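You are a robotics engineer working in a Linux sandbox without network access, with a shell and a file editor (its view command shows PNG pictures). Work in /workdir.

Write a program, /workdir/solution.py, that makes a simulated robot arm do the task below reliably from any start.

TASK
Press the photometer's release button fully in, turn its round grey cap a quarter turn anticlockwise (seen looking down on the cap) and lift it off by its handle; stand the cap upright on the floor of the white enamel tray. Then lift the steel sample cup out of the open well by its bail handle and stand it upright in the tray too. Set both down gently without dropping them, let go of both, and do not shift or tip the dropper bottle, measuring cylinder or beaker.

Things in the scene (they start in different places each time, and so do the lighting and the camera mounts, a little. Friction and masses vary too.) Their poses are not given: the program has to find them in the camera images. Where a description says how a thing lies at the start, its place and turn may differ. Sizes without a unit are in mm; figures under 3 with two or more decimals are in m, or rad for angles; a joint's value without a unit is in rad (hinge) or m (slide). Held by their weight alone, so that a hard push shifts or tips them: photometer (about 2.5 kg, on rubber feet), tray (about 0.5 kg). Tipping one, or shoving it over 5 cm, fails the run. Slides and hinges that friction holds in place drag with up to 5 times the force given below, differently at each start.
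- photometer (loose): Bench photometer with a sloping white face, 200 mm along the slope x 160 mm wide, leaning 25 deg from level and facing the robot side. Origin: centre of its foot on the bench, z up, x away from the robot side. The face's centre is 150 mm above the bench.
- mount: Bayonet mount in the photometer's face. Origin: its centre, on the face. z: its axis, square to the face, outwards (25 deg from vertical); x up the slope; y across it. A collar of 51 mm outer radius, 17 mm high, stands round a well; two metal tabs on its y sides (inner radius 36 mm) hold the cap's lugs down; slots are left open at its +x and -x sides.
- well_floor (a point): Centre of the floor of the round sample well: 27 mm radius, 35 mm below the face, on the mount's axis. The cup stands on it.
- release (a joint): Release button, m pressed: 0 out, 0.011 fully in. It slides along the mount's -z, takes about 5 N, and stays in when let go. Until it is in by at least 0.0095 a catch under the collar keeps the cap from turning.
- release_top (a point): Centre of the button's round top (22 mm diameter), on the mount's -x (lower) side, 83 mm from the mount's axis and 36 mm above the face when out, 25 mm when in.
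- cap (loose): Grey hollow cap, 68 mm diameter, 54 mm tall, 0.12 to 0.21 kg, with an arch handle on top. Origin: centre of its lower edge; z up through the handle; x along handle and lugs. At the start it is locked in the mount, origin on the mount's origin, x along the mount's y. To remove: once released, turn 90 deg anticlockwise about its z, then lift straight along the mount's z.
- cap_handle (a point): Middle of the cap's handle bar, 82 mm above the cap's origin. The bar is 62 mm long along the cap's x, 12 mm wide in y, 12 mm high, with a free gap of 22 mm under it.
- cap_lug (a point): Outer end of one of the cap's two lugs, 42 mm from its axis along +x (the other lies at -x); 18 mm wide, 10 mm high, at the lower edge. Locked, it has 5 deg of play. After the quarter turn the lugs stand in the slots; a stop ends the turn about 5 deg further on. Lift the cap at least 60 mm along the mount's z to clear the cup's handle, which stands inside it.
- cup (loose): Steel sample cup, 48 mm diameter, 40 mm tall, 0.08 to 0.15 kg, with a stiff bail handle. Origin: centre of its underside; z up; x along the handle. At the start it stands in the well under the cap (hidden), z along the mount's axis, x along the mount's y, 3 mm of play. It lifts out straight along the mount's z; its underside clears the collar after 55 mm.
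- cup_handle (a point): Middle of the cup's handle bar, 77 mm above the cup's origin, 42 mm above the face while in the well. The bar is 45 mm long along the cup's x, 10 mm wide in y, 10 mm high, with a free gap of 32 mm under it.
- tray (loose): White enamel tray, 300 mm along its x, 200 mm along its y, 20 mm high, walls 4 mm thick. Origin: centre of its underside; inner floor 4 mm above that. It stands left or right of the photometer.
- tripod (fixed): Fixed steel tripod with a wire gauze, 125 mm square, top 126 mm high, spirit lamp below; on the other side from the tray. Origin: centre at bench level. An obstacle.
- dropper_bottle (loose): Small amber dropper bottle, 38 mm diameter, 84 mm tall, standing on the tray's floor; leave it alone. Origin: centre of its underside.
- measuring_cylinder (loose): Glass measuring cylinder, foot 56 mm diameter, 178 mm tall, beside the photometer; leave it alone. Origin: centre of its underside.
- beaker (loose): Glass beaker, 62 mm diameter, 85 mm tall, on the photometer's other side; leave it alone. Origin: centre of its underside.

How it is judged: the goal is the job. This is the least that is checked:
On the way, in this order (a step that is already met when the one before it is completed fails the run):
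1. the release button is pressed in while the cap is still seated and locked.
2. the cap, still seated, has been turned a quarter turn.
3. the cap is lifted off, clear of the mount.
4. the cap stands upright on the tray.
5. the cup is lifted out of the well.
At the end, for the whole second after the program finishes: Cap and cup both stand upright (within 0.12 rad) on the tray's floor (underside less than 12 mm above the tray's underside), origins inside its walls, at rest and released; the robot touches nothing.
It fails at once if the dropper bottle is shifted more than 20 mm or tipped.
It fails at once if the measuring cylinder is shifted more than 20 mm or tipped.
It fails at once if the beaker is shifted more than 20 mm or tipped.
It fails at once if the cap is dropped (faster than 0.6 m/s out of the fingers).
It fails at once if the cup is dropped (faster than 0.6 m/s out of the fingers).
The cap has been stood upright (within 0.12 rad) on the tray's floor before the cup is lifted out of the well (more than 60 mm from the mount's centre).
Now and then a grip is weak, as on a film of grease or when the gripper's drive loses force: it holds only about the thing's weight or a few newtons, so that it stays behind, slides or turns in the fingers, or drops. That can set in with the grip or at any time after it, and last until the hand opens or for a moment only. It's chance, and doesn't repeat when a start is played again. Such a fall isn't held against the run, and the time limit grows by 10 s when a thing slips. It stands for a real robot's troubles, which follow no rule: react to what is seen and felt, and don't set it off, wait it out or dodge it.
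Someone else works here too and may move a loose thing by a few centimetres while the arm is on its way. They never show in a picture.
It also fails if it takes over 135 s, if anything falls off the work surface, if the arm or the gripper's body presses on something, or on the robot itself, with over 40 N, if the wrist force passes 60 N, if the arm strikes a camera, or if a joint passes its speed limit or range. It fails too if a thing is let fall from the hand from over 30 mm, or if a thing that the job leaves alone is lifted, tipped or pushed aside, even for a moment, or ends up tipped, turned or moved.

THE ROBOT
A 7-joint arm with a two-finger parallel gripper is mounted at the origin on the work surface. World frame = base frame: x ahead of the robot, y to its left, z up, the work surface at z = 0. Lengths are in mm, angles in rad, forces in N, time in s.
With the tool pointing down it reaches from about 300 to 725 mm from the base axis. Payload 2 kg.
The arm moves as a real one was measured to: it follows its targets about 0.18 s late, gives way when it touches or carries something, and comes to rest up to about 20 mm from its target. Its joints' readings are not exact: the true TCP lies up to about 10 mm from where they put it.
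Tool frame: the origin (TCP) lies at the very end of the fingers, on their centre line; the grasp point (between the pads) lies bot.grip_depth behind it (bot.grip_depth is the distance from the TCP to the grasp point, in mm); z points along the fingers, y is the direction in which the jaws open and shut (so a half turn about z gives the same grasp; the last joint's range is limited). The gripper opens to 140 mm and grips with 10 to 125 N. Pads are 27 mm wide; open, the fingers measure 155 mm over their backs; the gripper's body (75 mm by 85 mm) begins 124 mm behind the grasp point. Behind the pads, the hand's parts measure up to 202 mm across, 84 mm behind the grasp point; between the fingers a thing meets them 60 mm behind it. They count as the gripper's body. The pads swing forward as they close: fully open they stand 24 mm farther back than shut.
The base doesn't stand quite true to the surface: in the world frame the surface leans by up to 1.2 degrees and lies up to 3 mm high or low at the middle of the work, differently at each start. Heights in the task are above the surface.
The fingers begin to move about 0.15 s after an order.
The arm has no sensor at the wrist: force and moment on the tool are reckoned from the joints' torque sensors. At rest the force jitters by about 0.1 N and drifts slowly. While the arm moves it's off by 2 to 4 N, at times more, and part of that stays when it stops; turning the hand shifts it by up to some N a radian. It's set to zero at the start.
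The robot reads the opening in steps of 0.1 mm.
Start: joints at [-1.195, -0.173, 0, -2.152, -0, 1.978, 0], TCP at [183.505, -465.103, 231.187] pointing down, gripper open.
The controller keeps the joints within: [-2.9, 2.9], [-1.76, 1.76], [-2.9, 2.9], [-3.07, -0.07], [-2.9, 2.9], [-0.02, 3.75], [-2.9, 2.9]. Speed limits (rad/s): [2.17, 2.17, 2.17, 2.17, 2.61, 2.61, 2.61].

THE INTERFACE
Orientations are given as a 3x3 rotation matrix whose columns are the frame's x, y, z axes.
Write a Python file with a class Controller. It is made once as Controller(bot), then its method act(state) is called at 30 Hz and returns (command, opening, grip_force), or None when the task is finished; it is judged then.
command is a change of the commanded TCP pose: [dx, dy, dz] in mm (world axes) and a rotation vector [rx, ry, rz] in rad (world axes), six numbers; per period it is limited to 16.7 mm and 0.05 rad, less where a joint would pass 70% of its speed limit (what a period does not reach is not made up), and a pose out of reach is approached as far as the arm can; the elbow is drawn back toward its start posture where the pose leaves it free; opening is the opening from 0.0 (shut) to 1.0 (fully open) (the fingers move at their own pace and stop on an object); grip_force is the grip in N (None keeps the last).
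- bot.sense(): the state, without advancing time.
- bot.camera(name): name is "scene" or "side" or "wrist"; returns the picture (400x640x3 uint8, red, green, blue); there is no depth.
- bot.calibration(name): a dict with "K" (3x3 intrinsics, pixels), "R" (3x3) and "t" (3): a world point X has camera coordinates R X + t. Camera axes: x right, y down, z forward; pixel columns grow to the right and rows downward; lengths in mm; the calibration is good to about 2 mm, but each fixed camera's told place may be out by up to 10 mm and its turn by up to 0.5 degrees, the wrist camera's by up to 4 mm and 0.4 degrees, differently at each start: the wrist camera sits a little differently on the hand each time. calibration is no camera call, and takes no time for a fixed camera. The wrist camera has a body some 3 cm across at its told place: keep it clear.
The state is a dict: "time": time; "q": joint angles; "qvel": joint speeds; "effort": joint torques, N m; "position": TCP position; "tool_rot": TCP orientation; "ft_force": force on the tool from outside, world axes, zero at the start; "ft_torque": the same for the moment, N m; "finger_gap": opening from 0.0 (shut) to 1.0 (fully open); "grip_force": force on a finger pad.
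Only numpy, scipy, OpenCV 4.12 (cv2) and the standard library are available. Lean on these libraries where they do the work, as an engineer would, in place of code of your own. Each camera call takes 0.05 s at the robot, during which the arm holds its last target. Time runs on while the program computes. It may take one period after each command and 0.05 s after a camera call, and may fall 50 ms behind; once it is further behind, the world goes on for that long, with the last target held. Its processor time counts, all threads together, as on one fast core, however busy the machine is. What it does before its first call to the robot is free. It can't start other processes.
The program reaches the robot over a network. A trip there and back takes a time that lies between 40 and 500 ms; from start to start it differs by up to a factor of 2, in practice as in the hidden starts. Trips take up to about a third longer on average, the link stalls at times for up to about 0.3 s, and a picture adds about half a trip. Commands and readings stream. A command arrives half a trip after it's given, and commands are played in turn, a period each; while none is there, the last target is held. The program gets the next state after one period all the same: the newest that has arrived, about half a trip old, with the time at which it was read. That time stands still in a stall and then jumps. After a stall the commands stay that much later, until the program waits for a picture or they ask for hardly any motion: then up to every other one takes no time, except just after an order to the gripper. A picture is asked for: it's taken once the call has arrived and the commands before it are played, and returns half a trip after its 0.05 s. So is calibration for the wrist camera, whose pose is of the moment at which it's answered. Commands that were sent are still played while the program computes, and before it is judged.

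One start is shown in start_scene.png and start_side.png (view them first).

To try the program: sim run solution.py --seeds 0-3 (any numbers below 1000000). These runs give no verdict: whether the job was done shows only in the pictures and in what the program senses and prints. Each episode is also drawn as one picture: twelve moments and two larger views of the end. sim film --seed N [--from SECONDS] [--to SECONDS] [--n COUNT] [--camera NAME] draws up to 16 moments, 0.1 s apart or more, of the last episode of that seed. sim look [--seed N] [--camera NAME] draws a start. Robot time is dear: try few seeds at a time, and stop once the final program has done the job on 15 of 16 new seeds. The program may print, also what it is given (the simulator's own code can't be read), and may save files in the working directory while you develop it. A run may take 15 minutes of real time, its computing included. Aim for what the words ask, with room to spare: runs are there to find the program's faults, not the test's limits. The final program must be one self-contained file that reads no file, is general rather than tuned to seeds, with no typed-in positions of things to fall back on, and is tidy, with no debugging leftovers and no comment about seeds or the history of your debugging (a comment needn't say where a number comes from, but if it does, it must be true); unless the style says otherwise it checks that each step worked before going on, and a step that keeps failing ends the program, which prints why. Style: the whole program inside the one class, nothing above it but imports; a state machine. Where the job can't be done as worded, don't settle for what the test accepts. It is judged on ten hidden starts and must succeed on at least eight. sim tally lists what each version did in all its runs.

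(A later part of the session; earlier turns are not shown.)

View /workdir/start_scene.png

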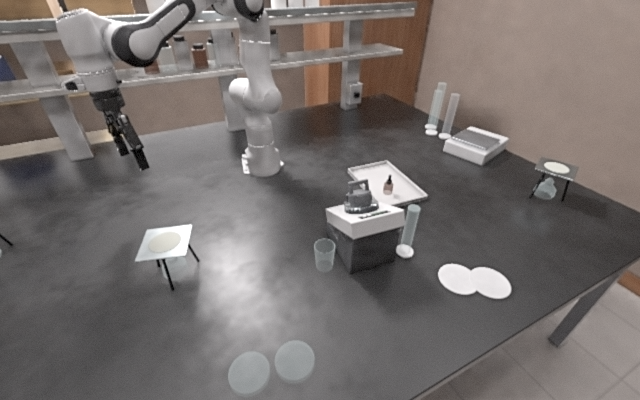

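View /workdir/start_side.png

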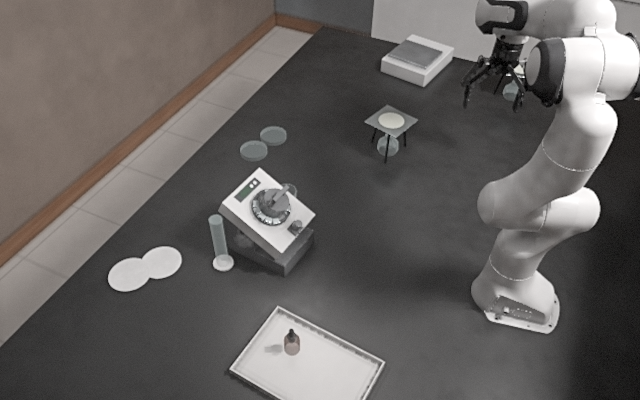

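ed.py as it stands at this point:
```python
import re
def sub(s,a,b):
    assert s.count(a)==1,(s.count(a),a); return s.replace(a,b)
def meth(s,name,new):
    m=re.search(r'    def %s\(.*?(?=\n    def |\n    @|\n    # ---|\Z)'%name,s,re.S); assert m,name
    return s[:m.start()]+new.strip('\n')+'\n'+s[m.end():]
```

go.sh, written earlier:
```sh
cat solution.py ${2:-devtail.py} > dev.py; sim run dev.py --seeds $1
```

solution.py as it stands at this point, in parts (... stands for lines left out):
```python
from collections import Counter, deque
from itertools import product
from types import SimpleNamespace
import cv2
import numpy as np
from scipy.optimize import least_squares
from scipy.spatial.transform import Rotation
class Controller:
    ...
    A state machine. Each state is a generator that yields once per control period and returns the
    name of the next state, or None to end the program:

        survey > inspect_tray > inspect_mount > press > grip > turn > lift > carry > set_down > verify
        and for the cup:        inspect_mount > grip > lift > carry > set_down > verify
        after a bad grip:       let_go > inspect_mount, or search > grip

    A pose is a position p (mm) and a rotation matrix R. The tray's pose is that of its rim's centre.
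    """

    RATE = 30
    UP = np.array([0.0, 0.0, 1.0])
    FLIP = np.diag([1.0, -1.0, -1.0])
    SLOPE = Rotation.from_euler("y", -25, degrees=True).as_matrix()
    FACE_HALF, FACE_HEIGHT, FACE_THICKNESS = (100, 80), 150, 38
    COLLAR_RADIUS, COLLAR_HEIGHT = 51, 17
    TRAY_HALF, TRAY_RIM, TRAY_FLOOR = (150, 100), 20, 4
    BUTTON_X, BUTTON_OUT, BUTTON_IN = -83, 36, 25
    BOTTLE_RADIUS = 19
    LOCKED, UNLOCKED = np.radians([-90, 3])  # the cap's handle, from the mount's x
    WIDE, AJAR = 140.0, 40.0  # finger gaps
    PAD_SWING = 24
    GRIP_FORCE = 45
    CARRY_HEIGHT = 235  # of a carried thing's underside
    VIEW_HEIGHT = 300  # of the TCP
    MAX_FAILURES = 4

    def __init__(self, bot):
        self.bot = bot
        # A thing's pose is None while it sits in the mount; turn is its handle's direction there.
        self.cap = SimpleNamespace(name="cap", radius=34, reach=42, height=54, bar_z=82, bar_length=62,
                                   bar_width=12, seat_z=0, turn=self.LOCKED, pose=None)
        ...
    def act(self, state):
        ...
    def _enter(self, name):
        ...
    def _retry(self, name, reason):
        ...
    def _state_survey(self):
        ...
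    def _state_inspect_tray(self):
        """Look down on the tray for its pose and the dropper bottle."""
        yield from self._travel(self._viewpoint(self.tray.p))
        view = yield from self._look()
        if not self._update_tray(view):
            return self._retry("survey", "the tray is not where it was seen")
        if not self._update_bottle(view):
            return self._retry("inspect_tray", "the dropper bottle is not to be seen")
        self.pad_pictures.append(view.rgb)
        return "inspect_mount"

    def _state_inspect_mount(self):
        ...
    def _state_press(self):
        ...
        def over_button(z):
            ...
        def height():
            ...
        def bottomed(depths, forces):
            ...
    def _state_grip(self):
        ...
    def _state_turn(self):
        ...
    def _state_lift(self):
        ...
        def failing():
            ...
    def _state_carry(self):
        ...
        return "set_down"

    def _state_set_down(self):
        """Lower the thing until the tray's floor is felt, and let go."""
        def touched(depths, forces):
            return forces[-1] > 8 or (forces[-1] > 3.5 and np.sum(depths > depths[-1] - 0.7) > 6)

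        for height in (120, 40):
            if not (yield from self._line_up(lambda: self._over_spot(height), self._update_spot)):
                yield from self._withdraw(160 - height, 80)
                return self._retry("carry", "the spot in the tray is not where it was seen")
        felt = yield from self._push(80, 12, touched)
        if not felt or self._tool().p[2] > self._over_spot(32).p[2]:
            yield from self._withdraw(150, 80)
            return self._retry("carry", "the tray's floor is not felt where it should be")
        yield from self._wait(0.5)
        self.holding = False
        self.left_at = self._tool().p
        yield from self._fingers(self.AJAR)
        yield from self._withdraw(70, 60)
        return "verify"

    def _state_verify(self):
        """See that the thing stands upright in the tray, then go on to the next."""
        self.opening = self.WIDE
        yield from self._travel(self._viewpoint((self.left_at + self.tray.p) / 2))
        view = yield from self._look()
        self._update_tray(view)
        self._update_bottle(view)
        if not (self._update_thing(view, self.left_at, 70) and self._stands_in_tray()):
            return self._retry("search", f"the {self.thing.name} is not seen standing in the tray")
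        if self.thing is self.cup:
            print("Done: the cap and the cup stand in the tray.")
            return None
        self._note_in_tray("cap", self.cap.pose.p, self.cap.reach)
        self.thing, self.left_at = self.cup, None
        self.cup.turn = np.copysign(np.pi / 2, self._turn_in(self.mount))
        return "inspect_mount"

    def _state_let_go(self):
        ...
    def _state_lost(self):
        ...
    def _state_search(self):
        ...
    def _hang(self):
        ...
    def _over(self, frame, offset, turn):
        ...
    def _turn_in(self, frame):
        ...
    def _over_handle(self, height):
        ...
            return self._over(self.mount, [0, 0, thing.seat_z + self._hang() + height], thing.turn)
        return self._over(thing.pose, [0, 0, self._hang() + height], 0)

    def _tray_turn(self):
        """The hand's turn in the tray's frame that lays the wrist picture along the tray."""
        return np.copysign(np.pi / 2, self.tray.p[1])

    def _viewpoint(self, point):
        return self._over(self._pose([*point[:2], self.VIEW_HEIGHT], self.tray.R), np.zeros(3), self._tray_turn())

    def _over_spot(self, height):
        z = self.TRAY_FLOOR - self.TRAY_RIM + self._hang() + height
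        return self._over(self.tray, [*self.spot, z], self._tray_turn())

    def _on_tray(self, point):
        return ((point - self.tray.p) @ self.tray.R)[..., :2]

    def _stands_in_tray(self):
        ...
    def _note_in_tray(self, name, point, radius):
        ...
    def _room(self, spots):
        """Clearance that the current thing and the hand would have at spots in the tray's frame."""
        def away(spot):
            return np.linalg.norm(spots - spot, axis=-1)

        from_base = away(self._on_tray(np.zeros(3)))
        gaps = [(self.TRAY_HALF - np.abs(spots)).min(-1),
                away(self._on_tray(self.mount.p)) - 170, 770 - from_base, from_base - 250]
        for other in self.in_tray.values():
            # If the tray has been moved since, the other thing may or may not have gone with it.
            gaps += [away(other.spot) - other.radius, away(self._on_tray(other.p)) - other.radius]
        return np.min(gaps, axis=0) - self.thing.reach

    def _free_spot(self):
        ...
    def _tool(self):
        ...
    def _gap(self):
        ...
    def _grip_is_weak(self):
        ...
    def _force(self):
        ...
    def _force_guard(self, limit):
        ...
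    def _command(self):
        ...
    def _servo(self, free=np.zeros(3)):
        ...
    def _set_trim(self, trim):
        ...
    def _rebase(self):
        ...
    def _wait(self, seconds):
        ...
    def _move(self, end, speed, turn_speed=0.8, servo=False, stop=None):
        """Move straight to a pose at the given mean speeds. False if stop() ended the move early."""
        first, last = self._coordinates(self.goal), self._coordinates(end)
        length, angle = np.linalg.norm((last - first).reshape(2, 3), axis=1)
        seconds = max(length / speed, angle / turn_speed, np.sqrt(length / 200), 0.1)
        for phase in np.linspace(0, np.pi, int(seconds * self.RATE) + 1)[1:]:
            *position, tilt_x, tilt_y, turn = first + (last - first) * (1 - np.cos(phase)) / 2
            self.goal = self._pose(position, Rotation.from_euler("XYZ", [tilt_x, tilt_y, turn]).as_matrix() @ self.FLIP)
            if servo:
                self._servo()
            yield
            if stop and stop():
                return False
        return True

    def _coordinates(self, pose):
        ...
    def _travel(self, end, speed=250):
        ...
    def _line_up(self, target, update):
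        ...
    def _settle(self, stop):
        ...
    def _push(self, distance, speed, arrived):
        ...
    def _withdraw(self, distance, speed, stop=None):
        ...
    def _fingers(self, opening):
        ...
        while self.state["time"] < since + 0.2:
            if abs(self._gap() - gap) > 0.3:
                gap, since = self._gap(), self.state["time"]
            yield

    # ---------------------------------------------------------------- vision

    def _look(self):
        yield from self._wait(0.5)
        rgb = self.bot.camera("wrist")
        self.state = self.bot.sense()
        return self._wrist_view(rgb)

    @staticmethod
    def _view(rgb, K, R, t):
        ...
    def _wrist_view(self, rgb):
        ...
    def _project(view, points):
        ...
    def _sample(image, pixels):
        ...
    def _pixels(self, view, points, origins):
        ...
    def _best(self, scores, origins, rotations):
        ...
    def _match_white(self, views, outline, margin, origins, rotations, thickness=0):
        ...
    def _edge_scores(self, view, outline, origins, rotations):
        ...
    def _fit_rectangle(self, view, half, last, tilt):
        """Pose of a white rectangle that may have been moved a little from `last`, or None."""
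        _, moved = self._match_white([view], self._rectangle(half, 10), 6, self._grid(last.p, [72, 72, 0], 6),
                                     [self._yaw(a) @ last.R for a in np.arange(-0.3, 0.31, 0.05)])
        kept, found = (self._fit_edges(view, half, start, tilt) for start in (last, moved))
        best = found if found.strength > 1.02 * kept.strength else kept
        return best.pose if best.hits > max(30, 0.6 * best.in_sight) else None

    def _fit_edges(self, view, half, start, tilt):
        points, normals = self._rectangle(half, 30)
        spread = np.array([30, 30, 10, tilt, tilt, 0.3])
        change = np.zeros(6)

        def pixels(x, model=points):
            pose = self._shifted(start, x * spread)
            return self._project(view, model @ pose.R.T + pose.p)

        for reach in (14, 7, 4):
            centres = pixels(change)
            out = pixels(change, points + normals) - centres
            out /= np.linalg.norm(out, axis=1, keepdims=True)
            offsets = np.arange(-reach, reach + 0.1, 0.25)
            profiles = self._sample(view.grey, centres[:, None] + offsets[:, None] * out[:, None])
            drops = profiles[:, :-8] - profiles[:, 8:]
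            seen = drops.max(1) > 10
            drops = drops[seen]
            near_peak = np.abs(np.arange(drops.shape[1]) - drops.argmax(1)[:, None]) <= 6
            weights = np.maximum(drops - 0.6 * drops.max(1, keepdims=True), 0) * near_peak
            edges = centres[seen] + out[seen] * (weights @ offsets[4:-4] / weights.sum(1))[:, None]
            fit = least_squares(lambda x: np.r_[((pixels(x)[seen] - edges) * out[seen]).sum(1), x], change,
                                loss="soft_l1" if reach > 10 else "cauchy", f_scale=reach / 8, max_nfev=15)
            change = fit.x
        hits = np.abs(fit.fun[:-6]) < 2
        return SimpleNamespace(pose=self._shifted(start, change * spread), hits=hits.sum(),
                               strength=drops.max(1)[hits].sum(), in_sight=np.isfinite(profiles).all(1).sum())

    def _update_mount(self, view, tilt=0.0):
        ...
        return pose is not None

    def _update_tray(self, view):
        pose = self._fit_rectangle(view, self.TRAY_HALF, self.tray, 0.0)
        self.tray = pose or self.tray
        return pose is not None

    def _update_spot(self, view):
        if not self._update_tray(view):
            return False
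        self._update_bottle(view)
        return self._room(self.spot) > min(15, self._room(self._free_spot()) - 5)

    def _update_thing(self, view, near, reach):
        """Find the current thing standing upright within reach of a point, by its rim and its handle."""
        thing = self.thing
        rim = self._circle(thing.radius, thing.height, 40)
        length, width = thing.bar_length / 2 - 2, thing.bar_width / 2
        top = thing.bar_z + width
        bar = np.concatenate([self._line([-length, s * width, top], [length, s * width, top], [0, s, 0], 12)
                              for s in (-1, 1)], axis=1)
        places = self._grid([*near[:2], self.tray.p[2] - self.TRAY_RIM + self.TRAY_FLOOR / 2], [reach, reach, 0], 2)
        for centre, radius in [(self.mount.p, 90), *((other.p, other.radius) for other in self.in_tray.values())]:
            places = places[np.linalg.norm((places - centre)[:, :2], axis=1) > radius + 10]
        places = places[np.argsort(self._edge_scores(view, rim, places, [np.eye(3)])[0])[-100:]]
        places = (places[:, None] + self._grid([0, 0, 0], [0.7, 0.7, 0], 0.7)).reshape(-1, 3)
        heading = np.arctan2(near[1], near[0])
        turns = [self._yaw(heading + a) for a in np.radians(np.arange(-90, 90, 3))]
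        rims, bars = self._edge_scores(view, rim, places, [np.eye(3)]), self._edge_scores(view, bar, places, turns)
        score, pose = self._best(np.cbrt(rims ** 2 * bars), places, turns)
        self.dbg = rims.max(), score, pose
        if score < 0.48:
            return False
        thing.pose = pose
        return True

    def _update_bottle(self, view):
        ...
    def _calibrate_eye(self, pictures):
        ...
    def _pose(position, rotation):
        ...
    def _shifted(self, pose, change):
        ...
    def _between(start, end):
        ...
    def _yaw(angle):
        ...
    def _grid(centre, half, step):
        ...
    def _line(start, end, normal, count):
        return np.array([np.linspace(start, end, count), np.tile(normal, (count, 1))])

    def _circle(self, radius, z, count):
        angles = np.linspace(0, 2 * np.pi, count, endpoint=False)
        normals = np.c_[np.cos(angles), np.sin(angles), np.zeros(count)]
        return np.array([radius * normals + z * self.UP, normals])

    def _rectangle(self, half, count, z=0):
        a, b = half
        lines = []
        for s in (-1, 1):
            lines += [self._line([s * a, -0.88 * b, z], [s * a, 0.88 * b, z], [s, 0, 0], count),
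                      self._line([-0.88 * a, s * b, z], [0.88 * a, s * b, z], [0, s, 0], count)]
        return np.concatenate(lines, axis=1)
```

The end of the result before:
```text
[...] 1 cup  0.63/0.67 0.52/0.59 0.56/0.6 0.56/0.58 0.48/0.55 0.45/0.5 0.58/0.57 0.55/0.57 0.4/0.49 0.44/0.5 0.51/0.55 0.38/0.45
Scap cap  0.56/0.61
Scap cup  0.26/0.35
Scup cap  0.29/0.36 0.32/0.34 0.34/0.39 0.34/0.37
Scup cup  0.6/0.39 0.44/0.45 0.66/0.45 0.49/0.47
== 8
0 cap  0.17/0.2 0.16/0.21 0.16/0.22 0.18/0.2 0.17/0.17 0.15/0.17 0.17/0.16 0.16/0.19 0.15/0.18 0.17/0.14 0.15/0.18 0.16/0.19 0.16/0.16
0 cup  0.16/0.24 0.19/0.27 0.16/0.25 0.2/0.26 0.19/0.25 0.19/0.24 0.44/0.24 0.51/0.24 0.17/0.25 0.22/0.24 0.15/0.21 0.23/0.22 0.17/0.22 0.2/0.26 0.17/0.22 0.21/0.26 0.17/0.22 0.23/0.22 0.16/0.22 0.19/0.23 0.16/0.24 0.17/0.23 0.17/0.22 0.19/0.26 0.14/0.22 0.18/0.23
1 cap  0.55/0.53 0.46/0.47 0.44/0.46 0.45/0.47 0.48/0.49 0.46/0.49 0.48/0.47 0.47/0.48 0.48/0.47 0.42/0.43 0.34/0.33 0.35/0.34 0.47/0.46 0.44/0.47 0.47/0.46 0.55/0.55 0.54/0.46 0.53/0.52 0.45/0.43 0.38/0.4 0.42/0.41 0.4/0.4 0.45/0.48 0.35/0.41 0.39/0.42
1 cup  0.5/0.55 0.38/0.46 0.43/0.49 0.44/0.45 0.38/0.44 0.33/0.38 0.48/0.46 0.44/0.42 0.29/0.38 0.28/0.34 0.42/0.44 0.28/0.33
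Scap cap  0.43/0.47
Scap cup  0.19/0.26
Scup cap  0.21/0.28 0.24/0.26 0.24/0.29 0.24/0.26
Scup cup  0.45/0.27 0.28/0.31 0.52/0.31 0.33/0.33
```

```bash
cd /workdir; python3 - <<'E'
from ed import *
s=open('solution.py').read()
s=sub(s,"""            return self._retry("survey", "the tray is not where it was seen")
        if not self._update_bottle(view):
""","""            return self._retry("inspect_tray" if self.holding else "survey", "the tray is not where it was seen")
        bottle_seen = self._update_bottle(view)
        if self.holding:
            return "carry"
        if not bottle_seen:
""")
s=sub(s,"""        for height in (120, 40):
            if not (yield from self._line_up(lambda: self._over_spot(height), self._update_spot)):
                yield from self._withdraw(160 - height, 80)
                return self._retry("carry", "the spot""","""        tray = self.tray
        for height in (120, 40):
            if not (yield from self._line_up(lambda: self._over_spot(height), self._update_spot)):
                self.tray = tray  # too much of it is hidden from here to trust a large change
                yield from self._withdraw(160 - height, 80)
                return self._retry("inspect_tray", "the spot""")
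s=sub(s,"""return self._retry("carry", "the tray's floor""","""return self._retry("inspect_tray", "the tray's floor""")
s=sub(s,"""        if score < 0.48:
            return False
        thing.pose = pose
        return True
""",'''        self.dbg = self._lying_score(view, pose.p), score, pose
        if score < 0.48 or score < self._lying_score(view, pose.p):
            return False
        thing.pose = pose
        return True

    def _lying_score(self, view, near):
        """How well the picture fits the current thing lying on its side near a point on the ground."""
        thing = self.thing
        top, length = thing.bar_z + thing.bar_width / 2, thing.bar_length / 2
        lines = [self._line([-length, 0, z], [length, 0, z], self.UP, 6) for z in (0, top - thing.bar_width, top)]
        for s in (-1, 1):
            lines += [self._line([s * thing.radius, 0, 3], [s * thing.radius, 0, thing.height - 3], [s, 0, 0], 6),
                      self._line([s * length, 0, thing.height + 5], [s * length, 0, top - 3], [s, 0, 0], 6)]
        points, normals = np.concatenate(lines, axis=1)
        turns = [Rotation.from_euler("xz", [90, a], degrees=True).as_matrix() for a in range(0, 360, 6)]
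        places = self._grid(near + thing.radius * self.UP, [36, 36, 0], 2)
        return self._edge_scores(view, (points - top / 2 * self.UP, normals), places, turns).max()
''')
open('solution.py','w').write(s)
E
python3 t_thing.py $(cat ids) 2048566299 1740650266 2063194887 1766084182 1766066584| awk '{t=($2=="verify" && !($3=="cap" && $4=="cup")); if($2=="search")t="S"$3; a[t" "$4]=a[t" "$4]" "$5"/"$6} END{for(k in a)print k,a[k]}' | sort
```

```text
0 cap  0.48/0.35 0.51/0.32 0.56/0.35 0.48/0.3 0.51/0.3 0.5/0.28 0.54/0.3 0.5/0.3 0.52/0.28 0.49/0.3 0.52/0.3 0.5/0.3 0.52/0.29 0.5/0.29 0.52/0.32 0.5/0.26
0 cup  0.51/0.38 0.59/0.45 0.5/0.39 0.58/0.44 0.56/0.42 0.56/0.41 0.25/0.4 0.25/0.4 0.51/0.37 0.53/0.37 0.52/0.34 0.53/0.36 0.5/0.37 0.55/0.37 0.51/0.37 0.5/0.38 0.51/0.36 0.51/0.37 0.37/0.41 0.36/0.39 0.5/0.38 0.52/0.38 0.51/0.37 0.63/0.44 0.51/0.38 0.5/0.37 0.38/0.41 0.37/0.41 0.5/0.39 0.61/0.45 0.5/0.37 0.46/0.39
1 cap  0.55/0.77 0.58/0.73 0.53/0.7 0.53/0.69 0.38/0.72 0.39/0.71 0.47/0.73 0.41/0.73 0.35/0.71 0.37/0.67 0.4/0.61 0.42/0.61 0.53/0.73 0.54/0.72 0.49/0.69 0.5/0.76 0.43/0.69 0.43/0.76 0.57/0.74 0.57/0.73 0.43/0.7 0.48/0.67 0.57/0.71 0.34/0.64 0.35/0.66 0.57/0.74 0.53/0.68 0.51/0.68 0.53/0.69 0.56/0.72 0.54/0.72
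1 cup  0.44/0.76 0.61/0.69 0.46/0.7 0.47/0.69 0.57/0.64 0.5/0.62 0.5/0.68 0.49/0.69 0.54/0.6 0.53/0.63 0.47/0.65 0.58/0.58 0.54/0.64 0.56/0.64 0.58/0.77
Scap cap  0.56/0.72
Scap cup  0.61/0.43
Scup cap  0.5/0.46 0.54/0.46 0.55/0.5 0.54/0.49
Scup cup  0.77/0.52 0.75/0.58 0.79/0.58 0.76/0.6
```

```bash
cd /workdir; python3 - <<'E'
from ed import *
import re
s=open('solution.py').read()
s=re.sub(r" +self\.(dbg|cal) = .*\n","",s)
s=sub(s,"score < 0.48 or score < self._lying_score(view, pose.p)","score < 0.48 or self._lying_score(view, pose.p) > score + 0.08")
s=sub(s,"def _rectangle(self, half, count, z=0):","def _rectangle(self, half, count):")
s=sub(s,"[s * a, -0.88 * b, z], [s * a, 0.88 * b, z]","[s * a, -0.88 * b, 0], [s * a, 0.88 * b, 0]")
s=sub(s,"[-0.88 * a, s * b, z], [0.88 * a, s * b, z]","[-0.88 * a, s * b, 0], [0.88 * a, s * b, 0]")
s=sub(s,"rim's centre.\n","rim's centre.\n    An outline is a set of points on a thing's edges, with a normal to the edge at each.\n")
s=sub(s,"    def _fit_edges(self, view, half, start, tilt):\n",'    def _fit_edges(self, view, half, start, tilt):\n        """Fit a white rectangle to the edges near it; tilt is how far its lean may be out."""\n')
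s=sub(s,"    def _look(self):\n",'    def _look(self):\n        """Let the arm come to rest and take a wrist picture."""\n')
s=sub(s,"    def _update_spot(self, view):\n",'    def _update_spot(self, view):\n        """See the tray again, and that the chosen spot is still free."""\n')
s=sub(s,"""            self.goal = self._pose(position, Rotation.from_euler("XYZ", [tilt_x, tilt_y, turn]).as_matrix() @ self.FLIP)
""","""            self.goal = self._pose(now[:3], Rotation.from_euler("XYZ", now[3:]).as_matrix() @ self.FLIP)
""").replace("*position, tilt_x, tilt_y, turn =","now =")
open('solution.py','w').write(s)
E
cat devtail.py > inj.py; cat >> inj.py <<'E'
Logged=Controller
class Controller(Logged):
    done=set()
    def _enter(s,name):
        k=(s.thing.name,name)
        if k not in s.done:
            s.done.add(k)
            if k==('cap','press'): s.mount=s._shifted(s.mount,np.array([-15,30,0,0,0,.1]))
            if k==('cap','carry'): s.tray=s._shifted(s.tray,np.array([30,-20,0,0,0,.1]))
        return super()._enter(name)
    def _free_spot(s):
        if s.thing is s.cup and ('cup','verify') not in s.done: return np.array([-60.,np.copysign(165,s.tray.p[1])])
        return super()._free_spot()
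E
sh go.sh 5 inj.py; sed -n '/-- vision/,$p' solution.py; awk 'length>120' solution.py
```

```text
seed 5: ran (128.92 s, 1.95 s of it while the program computed)
  peaks (forces smoothed over 0.04 s; joint_speed as a share of its limit): {'wrist_N': 26.12, 'joint_speed': 0.44}
  printed:
    id 2103167899
    coarse 0.35 [646. 108. 150.] coarse 0.55 [ 358. -270.   20.] eye [4.9 2.5 0. ]
    t 10.6 press Trying again: the button is not where it was seen.
    t 41.3 set_down Trying again: the spot in the tray is not where it was seen.
    t 89.9 verify Trying again: the cup is not seen standing in the tray.
    t 100.4 grip Trying again: the grip on the cup is weak.
    Done: the cap and the cup stand in the tray.
    inspect_tray@0 inspect_mount@4 press@7 inspect_mount@11 press@12 grip@20 turn@26 lift@32 carry@36 set_down@38 inspect_tray@41 carry@43 set_down@44 verify@55 inspect_mount@57 grip@60 lift@67 carry@71 set_down@76 verify@88 search@90 grip@93 let_go@100 grip@103 lift@109 carry@112 set_down@114 verify@125 None@127
seed 5 drawn, picture: /workdir/pics/film_35_5.png
1 run
    # ---------------------------------------------------------------- vision

    def _look(self):
        """Let the arm come to rest and take a wrist picture."""
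        yield from self._wait(0.5)
        rgb = self.bot.camera("wrist")
        self.state = self.bot.sense()
        return self._wrist_view(rgb)

    @staticmethod
    def _view(rgb, K, R, t):
        grey = cv2.GaussianBlur(rgb.min(2).astype(np.float32), (0, 0), 0.8)
        return SimpleNamespace(rgb=rgb, grey=grey, K=np.asarray(K), R=np.asarray(R), t=np.asarray(t))

    def _wrist_view(self, rgb):
        """A wrist picture in world coordinates, with the hand and what it holds blanked out."""
        tool = self._tool()
        rot = (tool.R @ self.eye.R).T
        view = self._view(rgb, self.lens, rot, -rot @ (tool.p + tool.R @ self.eye.p))
        half = self._gap() / 2
        tip = -self.PAD_SWING * (self._gap() / self.WIDE) ** 2
        parts = []
        for side in (-1, 1):
            parts.append(list(product((-17, 17), (side * (half - 4), side * (half + 12)), (tip + 3, tip - 70))))
            parts.append(list(product((-18, 18), (side * (half - 4), side * (half + 34)), [tip - 62]))
                         + list(product((-22, 22), (0, side * 60), [-165])))
        if self.holding:
            size = self.thing.reach + 4
            parts.append(list(product((-size, size), (-size, size), (0, self._hang() + 10))))
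        for part in parts:
            corners = self._project(view, np.array(part) @ tool.R.T + tool.p)
            cv2.fillConvexPoly(view.grey, cv2.convexHull(corners.astype(np.int32)), np.nan)
        return view

    @staticmethod
    def _project(view, points):
        image = (points @ view.R.T + view.t) @ view.K.T
        return image[..., :2] / image[..., 2:]

    @staticmethod
    def _sample(image, pixels):
        return cv2.remap(image, pixels.astype(np.float32), None, cv2.INTER_LINEAR, borderValue=np.nan)

    def _pixels(self, view, points, origins):
        """Pixels of the points when laid at each of the origins."""
        lens = view.K @ view.R
        rays = np.float32(origins @ lens.T + view.K @ view.t)[:, None] + np.float32(points @ lens.T)
        return rays[..., :2] / rays[..., 2:]

    def _best(self, scores, origins, rotations):
        i, j = np.unravel_index(scores.argmax(), scores.shape)
        return scores[i, j], self._pose(origins[j], rotations[i])

    def _match_white(self, views, outline, margin, origins, rotations, thickness=0):
        """Score and pose of the placing at which a slab is most clearly brighter inside than outside."""
        points, normals = outline
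        scores = np.zeros((len(rotations), len(origins)))
        for view in views:
            shade = np.log(view.grey + 8)
            to_camera = -view.R.T @ view.t - origins.mean(0)
            for score, rot in zip(scores, rotations):
                # Where a side faces the camera, its lower edge makes the silhouette.
                edge = points - np.outer(thickness * (normals @ rot.T @ to_camera > 0), self.UP)
                inside, outside = (self._sample(shade, self._pixels(view, (edge + m * normals) @ rot.T, origins))
                                   for m in (-margin, margin))
                score += np.nan_to_num(np.clip(inside - outside, -0.5, 0.6), nan=0.15).mean(1) / len(views)
        return self._best(scores, origins, rotations)

    def _edge_scores(self, view, outline, origins, rotations):
        """For each rotation and origin, how well the picture's edges run along an outline (at most 1)."""
        points, normals = outline
        shade = np.log(view.grey + 20)
        slope = cv2.Sobel(shade, -1, 1, 0) + 1j * cv2.Sobel(shade, -1, 0, 1)
        # Squaring doubles the angle, so it does not matter which side of an edge is the brighter.
        field = np.nan_to_num(slope) ** 2
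        field = cv2.GaussianBlur(np.dstack([field.real, field.imag]), (0, 0), 0.6)
        field /= np.linalg.norm(field, axis=2, keepdims=True) + 0.1 ** 2
        scores = []
        for rot in rotations:
            laid = origins.mean(0) + points @ rot.T
            across = (self._project(view, laid + normals @ rot.T) - self._project(view, laid)) @ [1, 1j]
            wanted = np.complex64((across / np.abs(across)) ** 2)
            found = np.nan_to_num(self._sample(field, self._pixels(view, points @ rot.T, origins)))
            agreement = found[..., 0] * wanted.real + found[..., 1] * wanted.imag
            scores.append((np.maximum(agreement, 0) ** 2).mean(1))
        return np.array(scores)

    def _fit_rectangle(self, view, half, last, tilt):
        """Pose of a white rectangle that may have been moved a little from `last`, or None."""
        _, moved = self._match_white([view], self._rectangle(half, 10), 6, self._grid(last.p, [72, 72, 0], 6),
                                     [self._yaw(a) @ last.R for a in np.arange(-0.3, 0.31, 0.05)])
        kept, found = (self._fit_edges(view, half, start, tilt) for start in (last, moved))
        best = found if found.strength > 1.02 * kept.strength else kept
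        return best.pose if best.hits > max(30, 0.6 * best.in_sight) else None

    def _fit_edges(self, view, half, start, tilt):
        """Fit a white rectangle to the edges near it; tilt is how far its lean may be out."""
        points, normals = self._rectangle(half, 30)
        spread = np.array([30, 30, 10, tilt, tilt, 0.3])
        change = np.zeros(6)

        def pixels(x, model=points):
            pose = self._shifted(start, x * spread)
            return self._project(view, model @ pose.R.T + pose.p)

        for reach in (14, 7, 4):
            centres = pixels(change)
            out = pixels(change, points + normals) - centres
            out /= np.linalg.norm(out, axis=1, keepdims=True)
            offsets = np.arange(-reach, reach + 0.1, 0.25)
            profiles = self._sample(view.grey, centres[:, None] + offsets[:, None] * out[:, None])
            drops = profiles[:, :-8] - profiles[:, 8:]
            seen = drops.max(1) > 10
            drops = drops[seen]
            near_peak = np.abs(np.arange(drops.shape[1]) - drops.argmax(1)[:, None]) <= 6
            weights = np.maximum(drops - 0.6 * drops.max(1, keepdims=True), 0) * near_peak
            edges = centres[seen] + out[seen] * (weights @ offsets[4:-4] / weights.sum(1))[:, None]
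            fit = least_squares(lambda x: np.r_[((pixels(x)[seen] - edges) * out[seen]).sum(1), x], change,
                                loss="soft_l1" if reach > 10 else "cauchy", f_scale=reach / 8, max_nfev=15)
            change = fit.x
        hits = np.abs(fit.fun[:-6]) < 2
        return SimpleNamespace(pose=self._shifted(start, change * spread), hits=hits.sum(),
                               strength=drops.max(1)[hits].sum(), in_sight=np.isfinite(profiles).all(1).sum())

    def _update_mount(self, view, tilt=0.0):
        pose = self._fit_rectangle(view, self.FACE_HALF, self.mount, tilt)
        self.mount = pose or self.mount
        return pose is not None

    def _update_tray(self, view):
        pose = self._fit_rectangle(view, self.TRAY_HALF, self.tray, 0.0)
        self.tray = pose or self.tray
        return pose is not None

    def _update_spot(self, view):
        """See the tray again, and that the chosen spot is still free."""
        if not self._update_tray(view):
            return False
        self._update_bottle(view)
        return self._room(self.spot) > min(15, self._room(self._free_spot()) - 5)

    def _update_thing(self, view, near, reach):
        """Find the current thing standing upright within reach of a point, by its rim and its handle."""
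        thing = self.thing
        rim = self._circle(thing.radius, thing.height, 40)
        length, width = thing.bar_length / 2 - 2, thing.bar_width / 2
        top = thing.bar_z + width
        bar = np.concatenate([self._line([-length, s * width, top], [length, s * width, top], [0, s, 0], 12)
                              for s in (-1, 1)], axis=1)
        places = self._grid([*near[:2], self.tray.p[2] - self.TRAY_RIM + self.TRAY_FLOOR / 2], [reach, reach, 0], 2)
        for centre, radius in [(self.mount.p, 90), *((other.p, other.radius) for other in self.in_tray.values())]:
            places = places[np.linalg.norm((places - centre)[:, :2], axis=1) > radius + 10]
        places = places[np.argsort(self._edge_scores(view, rim, places, [np.eye(3)])[0])[-100:]]
        places = (places[:, None] + self._grid([0, 0, 0], [0.7, 0.7, 0], 0.7)).reshape(-1, 3)
        heading = np.arctan2(near[1], near[0])
        turns = [self._yaw(heading + a) for a in np.radians(np.arange(-90, 90, 3))]
        rims, bars = self._edge_scores(view, rim, places, [np.eye(3)]), self._edge_scores(view, bar, places, turns)
        score, pose = self._best(np.cbrt(rims ** 2 * bars), places, turns)
        if score < 0.48 or self._lying_score(view, pose.p) > score + 0.08:
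            return False
        thing.pose = pose
        return True

    def _lying_score(self, view, near):
        """How well the picture fits the current thing lying on its side near a point on the ground."""
        thing = self.thing
        top, length = thing.bar_z + thing.bar_width / 2, thing.bar_length / 2
        lines = [self._line([-length, 0, z], [length, 0, z], self.UP, 6) for z in (0, top - thing.bar_width, top)]
        for s in (-1, 1):
            lines += [self._line([s * thing.radius, 0, 3], [s * thing.radius, 0, thing.height - 3], [s, 0, 0], 6),
                      self._line([s * length, 0, thing.height + 5], [s * length, 0, top - 3], [s, 0, 0], 6)]
        points, normals = np.concatenate(lines, axis=1)
        turns = [Rotation.from_euler("xz", [90, a], degrees=True).as_matrix() for a in range(0, 360, 6)]
        places = self._grid(near + thing.radius * self.UP, [36, 36, 0], 2)
        return self._edge_scores(view, (points - top / 2 * self.UP, normals), places, turns).max()

    def _update_bottle(self, view):
        """Note the bottle's place if the largest amber patch over the tray is in full sight."""
        box = np.array(list(product(*[(-h, h) for h in self.TRAY_HALF], (-16, 35))))
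        region = np.zeros(view.grey.shape, np.uint8)
        corners = self._project(view, box @ self.tray.R.T + self.tray.p)
        cv2.fillConvexPoly(region, cv2.convexHull(corners.astype(np.int32)), 1)
        region = (region > 0) & np.isfinite(view.grey)
        if not region.any():
            return False
        colour = np.log(cv2.GaussianBlur(view.rgb.astype(np.float32), (0, 0), 1.2) + 15)
        redness = colour[..., 0] - colour[..., 1:].mean(2)
        redness = (redness - np.median(redness[region])) * region
        amber = redness > max(0.025, 0.55 * cv2.GaussianBlur(redness, (0, 0), 4).max())
        amber = cv2.morphologyEx(amber.astype(np.uint8), cv2.MORPH_CLOSE, np.ones((7, 7), np.uint8))
        patches = cv2.findContours(amber, cv2.RETR_EXTERNAL, cv2.CHAIN_APPROX_SIMPLE)[0]
        patch = max(map(cv2.convexHull, patches), key=cv2.contourArea, default=None)
        if patch is None or cv2.contourArea(patch) < 200:
            return False
        centre = np.array(cv2.minEnclosingCircle(patch)[0])
        if np.isnan(self._sample(view.grey, centre + 1.15 * (patch - centre))).any():
            return False
        ray = view.R.T @ np.linalg.solve(view.K, [*centre, 1])
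        eye = -view.R.T @ view.t
        self._note_in_tray("bottle", eye + ray * (self.tray.p[2] + 10 - eye[2]) / ray[2], self.BOTTLE_RADIUS)
        return True

    def _calibrate_eye(self, pictures):
        """Correct the wrist camera's place on the hand by the outlines of the wide-open pads."""
        lines, tip, edge = [], -self.PAD_SWING, 13.5
        for side in (-1, 1):
            y = side * self.WIDE / 2
            lines += [self._line([-12, y, tip], [12, y, tip], [0, 1, 0], 12),
                      self._line([-edge, y + side, tip], [-edge, y + 5 * side, tip], [1, 0, 0], 5)]
            for x in (-edge, edge):
                across_sight = [y - self.eye.p[1], self.eye.p[0] - x, 0]
                lines.append(self._line([x, y, tip - 2], [x, y, tip - 36], np.divide(across_sight, 100), 8))
        outline = np.concatenate(lines, axis=1)
        shifts = self._grid([0, 0, 0], [6.5, 6.5, 6], 0.5)
        views = [self._view(rgb, self.lens, self.eye.R.T, -self.eye.R.T @ self.eye.p) for rgb in pictures]
        scores = np.mean([self._edge_scores(view, outline, shifts, [np.eye(3)])[0] for view in views], axis=0)
        shift = shifts[scores.argmax()]
        if scores.max() > 0.4:
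            # Their distance is poorly seen, so only the shift across the line of sight is used.
            self.eye.p -= shift - self.eye.p * shift[2] / self.eye.p[2]

    # ---------------------------------------------------------------- geometry

    @staticmethod
    def _pose(position, rotation):
        return SimpleNamespace(p=np.array(position, float), R=np.array(rotation, float))

    def _shifted(self, pose, change):
        return self._pose(pose.p + change[:3], cv2.Rodrigues(change[3:])[0] @ pose.R)

    @staticmethod
    def _between(start, end):
        return np.r_[end.p - start.p, Rotation.from_matrix(end.R @ start.R.T).as_rotvec()]

    @staticmethod
    def _yaw(angle):
        return Rotation.from_euler("z", angle).as_matrix()

    @staticmethod
    def _grid(centre, half, step):
        axes = [c + step * np.arange(-(h // step), h // step + 1) for c, h in zip(centre, half)]
        return np.stack(np.meshgrid(*axes), -1).reshape(-1, 3).astype(float)

    @staticmethod
    def _line(start, end, normal, count):
        return np.array([np.linspace(start, end, count), np.tile(normal, (count, 1))])

    def _circle(self, radius, z, count):
        angles = np.linspace(0, 2 * np.pi, count, endpoint=False)
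        normals = np.c_[np.cos(angles), np.sin(angles), np.zeros(count)]
        return np.array([radius * normals + z * self.UP, normals])

    def _rectangle(self, half, count):
        a, b = half
        lines = []
        for s in (-1, 1):
            lines += [self._line([s * a, -0.88 * b, 0], [s * a, 0.88 * b, 0], [s, 0, 0], count),
                      self._line([-0.88 * a, s * b, 0], [0.88 * a, s * b, 0], [0, s, 0], count)]
        return np.concatenate(lines, axis=1)
```

```bash
cd /workdir; python3 - <<'E'
from ed import *
s=open('solution.py').read()
s=sub(s,"    VIEW_HEIGHT = 300  # of the TCP\n","    VIEW_HEIGHT, VIEW_REACH = 300, 680  # of the TCP\n")
s=meth(s,'_viewpoint','''
    def _viewpoint(self, point):
        within_reach = point[:2] * min(1.0, self.VIEW_REACH / np.linalg.norm(point[:2]))
        return self._over(self._pose([*within_reach, self.VIEW_HEIGHT], self.tray.R), np.zeros(3), self._tray_turn())
''')
s=sub(s,"770 - from_base","755 - from_base")
s=sub(s,"""        yield from self._travel(self._viewpoint(self.tray.p))
""","""        no_bottle = "the dropper bottle is not to be seen"
        sidestep = (0, 60, -60)[self.failures[no_bottle] % 3]  # in case a finger hides it
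        yield from self._travel(self._viewpoint(self.tray.p + sidestep * self.tray.R[:, 0]))
""")
s=sub(s,'self._retry("inspect_tray", "the dropper bottle is not to be seen")','self._retry("inspect_tray", no_bottle)')
s=sub(s,"""        self._note_in_tray("bottle", eye + ray * (self.tray.p[2] + 10 - eye[2]) / ray[2], self.BOTTLE_RADIUS)
""","""        place = eye + ray * (self.tray.p[2] + 10 - eye[2]) / ray[2]
        if "bottle" in self.in_tray and np.linalg.norm(place - self.in_tray["bottle"].p) > 70:
            return False
        self._note_in_tray("bottle", place, self.BOTTLE_RADIUS)
""")
open('solution.py','w').write(s)
E
sim run solution.py --seeds 100-103; sim run solution.py --seeds 104-107
```

```text
seed 100: ran (77.88 s, 1.23 s of it while the program computed)
  peaks (forces smoothed over 0.04 s; joint_speed as a share of its limit): {'wrist_N': 26.04, 'joint_speed': 0.47}
  printed:
    Done: the cap and the cup stand in the tray.
seed 101: ran (83.11 s, 1.12 s of it while the program computed)
  peaks (forces smoothed over 0.04 s; joint_speed as a share of its limit): {'wrist_N': 25.34, 'joint_speed': 0.61}
  printed:
    Done: the cap and the cup stand in the tray.
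seed 102: ran (84.0 s, 1.14 s of it while the program computed)
  peaks (forces smoothed over 0.04 s; joint_speed as a share of its limit): {'wrist_N': 36.46, 'joint_speed': 0.45}
  printed:
    Done: the cap and the cup stand in the tray.
seed 103: ran (88.18 s, 1.04 s of it while the program computed)
  peaks (forces smoothed over 0.04 s; joint_speed as a share of its limit): {'wrist_N': 22.34, 'joint_speed': 0.35}
  printed:
    Done: the cap and the cup stand in the tray.
seed 100 drawn, picture: /workdir/pics/film_39_100.png
seed 101 drawn, picture: /workdir/pics/film_39_101.png
seed 102 drawn, picture: /workdir/pics/film_39_102.png
seed 103 drawn, picture: /workdir/pics/film_39_103.png
4 run
seed 104: ran (80.53 s, 1.07 s of it while the program computed)
  peaks (forces smoothed over 0.04 s; joint_speed as a share of its limit): {'wrist_N': 28.31, 'joint_speed': 0.45}
  printed:
    Done: the cap and the cup stand in the tray.
seed 105: ran (87.32 s, 0.95 s of it while the program computed)
  peaks (forces smoothed over 0.04 s; joint_speed as a share of its limit): {'wrist_N': 25.33, 'joint_speed': 0.4}
  printed:
    Done: the cap and the cup stand in the tray.
seed 106: ran (77.64 s, 1.18 s of it while the program computed)
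  peaks (forces smoothed over 0.04 s; joint_speed as a share of its limit): {'wrist_N': 25.69, 'joint_speed': 0.5}
  printed:
    Done: the cap and the cup stand in the tray.
seed 107: ran (78.78 s, 1.1 s of it while the program computed)
  peaks (forces smoothed over 0.04 s; joint_speed as a share of its limit): {'wrist_N': 25.66, 'joint_speed': 0.5}
  printed:
    Done: the cap and the cup stand in the tray.
seed 104 drawn, picture: /workdir/pics/film_43_104.png
seed 105 drawn, picture: /workdir/pics/film_43_105.png
seed 106 drawn, picture: /workdir/pics/film_43_106.png
seed 107 drawn, picture: /workdir/pics/film_43_107.png
4 run
```

```bash
cd /workdir; sim run solution.py --seeds 108-111; sim run solution.py --seeds 112-115; python3 -c "
import cv2,glob,numpy as np
W=[];S=[]
for s in range(100,116):
    f=cv2.imread(glob.glob(f'pics/film_*_{s}.png')[0]);w=f[675:,:600][20:300,110:530].copy();d=f[675:,600:][70:375,130:500].copy()
    for i in(w,d):cv2.putText(i,str(s),(3,20),0,.7,(0,255,255),2)
    W.append(w)
    a,b=f[60:200,60:250],f[510:650,960:1150]
    S.append(cv2.resize(np.hstack([a,b]),None,fx=1.25,fy=1.25,interpolation=cv2.INTER_CUBIC))
cv2.imwrite('end.png',np.vstack([np.hstack(W[i:i+4]) for i in range(0,16,4)]))
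cv2.imwrite('m.png',np.vstack([np.hstack(S[i:i+4]) for i in range(0,16,4)]))"
```

View /workdir/end.png

View /workdir/m.png

```text
seed 108: ran (74.48 s, 1.18 s of it while the program computed)
  peaks (forces smoothed over 0.04 s; joint_speed as a share of its limit): {'wrist_N': 19.9, 'joint_speed': 0.53}
  printed:
    Done: the cap and the cup stand in the tray.
seed 109: ran (79.93 s, 0.96 s of it while the program computed)
  peaks (forces smoothed over 0.04 s; joint_speed as a share of its limit): {'wrist_N': 28.96, 'joint_speed': 0.49}
  printed:
    Done: the cap and the cup stand in the tray.
seed 110: ran (82.3 s, 1.12 s of it while the program computed)
  peaks (forces smoothed over 0.04 s; joint_speed as a share of its limit): {'wrist_N': 20.94, 'joint_speed': 0.45}
  printed:
    Done: the cap and the cup stand in the tray.
seed 111: ran (90.42 s, 0.95 s of it while the program computed)
  peaks (forces smoothed over 0.04 s; joint_speed as a share of its limit): {'wrist_N': 36.43, 'joint_speed': 0.4}
  printed:
    Done: the cap and the cup stand in the tray.
seed 108 drawn, picture: /workdir/pics/film_47_108.png
seed 109 drawn, picture: /workdir/pics/film_47_109.png
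seed 110 drawn, picture: /workdir/pics/film_47_110.png
seed 111 drawn, picture: /workdir/pics/film_47_111.png
4 run
seed 112: ran (79.13 s, 1.3 s of it while the program computed)
  peaks (forces smoothed over 0.04 s; joint_speed as a share of its limit): {'wrist_N': 24.69, 'joint_speed': 0.5}
  printed:
    Done: the cap and the cup stand in the tray.
seed 113: ran (77.76 s, 1.17 s of it while the program computed)
  peaks (forces smoothed over 0.04 s; joint_speed as a share of its limit): {'wrist_N': 22.54, 'joint_speed': 0.47}
  printed:
    Done: the cap and the cup stand in the tray.
seed 114: ran (78.73 s, 1.09 s of it while the program computed)
  peaks (forces smoothed over 0.04 s; joint_speed as a share of its limit): {'wrist_N': 27.88, 'joint_speed': 0.48}
  printed:
    Done: the cap and the cup stand in the tray.
seed 115: ran (79.22 s, 1.19 s of it while the program computed)
  peaks (forces smoothed over 0.04 s; joint_speed as a share of its limit): {'wrist_N': 29.33, 'joint_speed': 0.51}
  printed:
    Done: the cap and the cup stand in the tray.
seed 112 drawn, picture: /workdir/pics/film_51_112.png
seed 113 drawn, picture: /workdir/pics/film_51_113.png
seed 114 drawn, picture: /workdir/pics/film_51_114.png
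seed 115 drawn, picture: /workdir/pics/film_51_115.png
4 run
```

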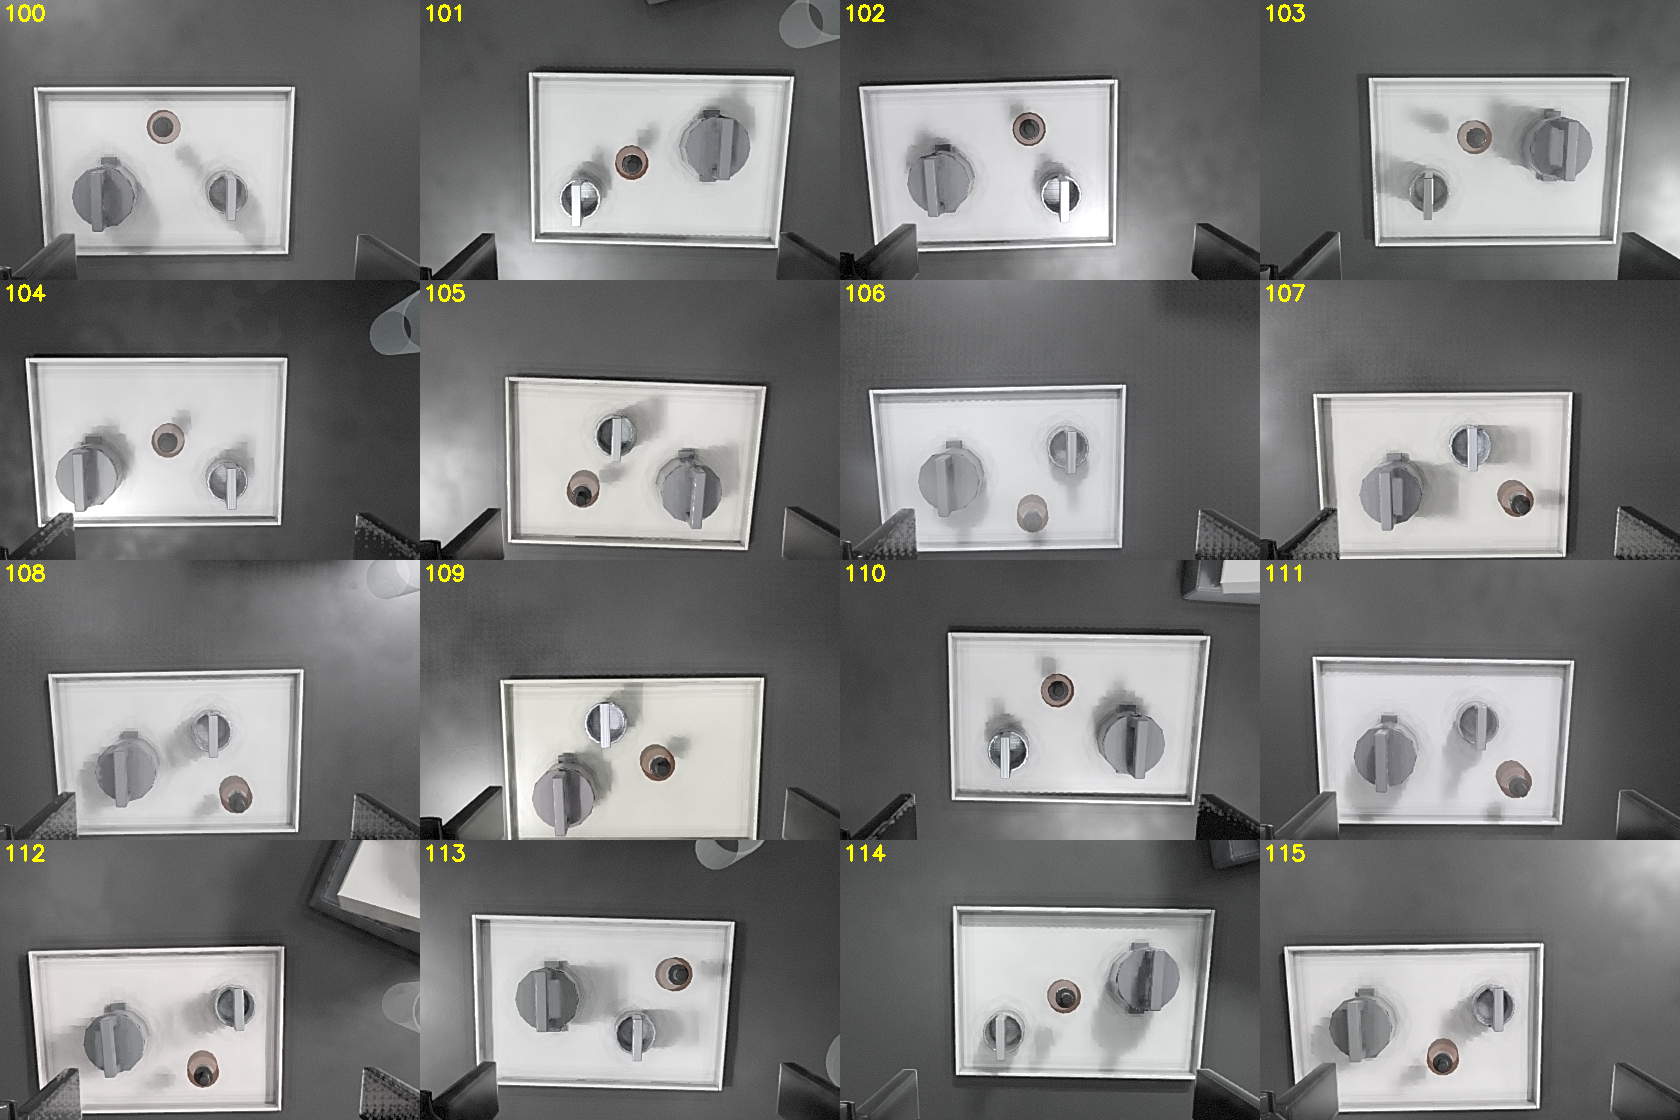

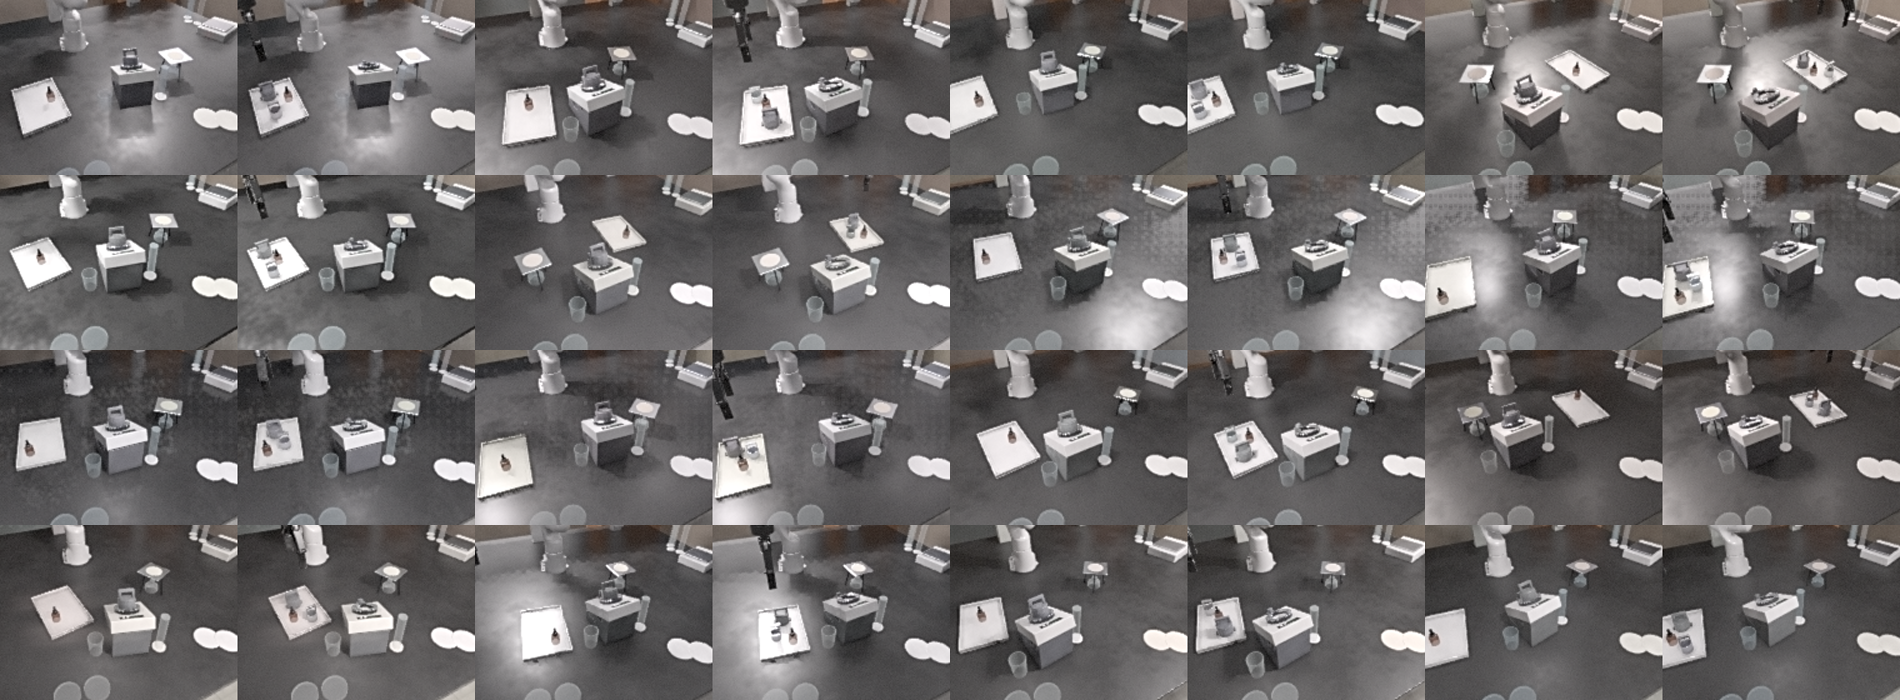

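```bash
cd /workdir; sim tally; grep -nE "dbg|self\.cal\b|seed|pickle|open\(" solution.py; awk 'length>120' solution.py; wc -l solution.py; grep -nE "^[^ ]" solution.py
```

```text
version 1, probe0.py: 8 runs, on seeds 0-7; peak wrist force 0 N, highest fall 0 mm, largest shift of a thing to be left alone 0 mm
version 2, probe1.py: 3 runs, on seeds 1-3; peak wrist force 3 N, highest fall 0 mm, largest shift of a thing to be left alone 0 mm
version 3, dev.py: 1 runs, on seeds 1; peak wrist force 1 N, highest fall 0 mm, largest shift of a thing to be left alone 0 mm
version 4, dev.py: 1 runs, on seeds 1; peak wrist force 60 N, highest fall 1 mm, largest shift of a thing to be left alone 113 mm
version 5, dev.py: 1 runs, on seeds 1; peak wrist force 25 N, highest fall 0 mm, largest shift of a thing to be left alone 0 mm
version 6, dev.py: 6 runs, on seeds 2-7; peak wrist force 44 N, highest fall 0 mm, largest shift of a thing to be left alone 0 mm
version 7, dev.py: 5 runs, on seeds 2-3,6-8; peak wrist force 30 N, highest fall 0 mm, largest shift of a thing to be left alone 0 mm
version 8, dev.py: 7 runs, on seeds 3,9-14; peak wrist force 35 N, highest fall 0 mm, largest shift of a thing to be left alone 0 mm
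version 9, dev.py: 1 runs, on seeds 11; peak wrist force 27 N, highest fall 185 mm, largest shift of a thing to be left alone 0 mm
version 10, dev.py: 1 runs, on seeds 13; peak wrist force 25 N, highest fall 8 mm, largest shift of a thing to be left alone 0 mm
version 11, dev.py: 1 runs, on seeds 5; peak wrist force 26 N, highest fall 0 mm, largest shift of a thing to be left alone 0 mm
version 12, solution.py as it stands: 16 runs, on seeds 100-115; peak wrist force 36 N, highest fall 0 mm, largest shift of a thing to be left alone 0 mm
780 solution.py
1:from collections import Counter, deque
2:from itertools import product
3:from types import SimpleNamespace
5:import cv2
6:import numpy as np
7:from scipy.optimize import least_squares
8:from scipy.spatial.transform import Rotation
11:class Controller:
```

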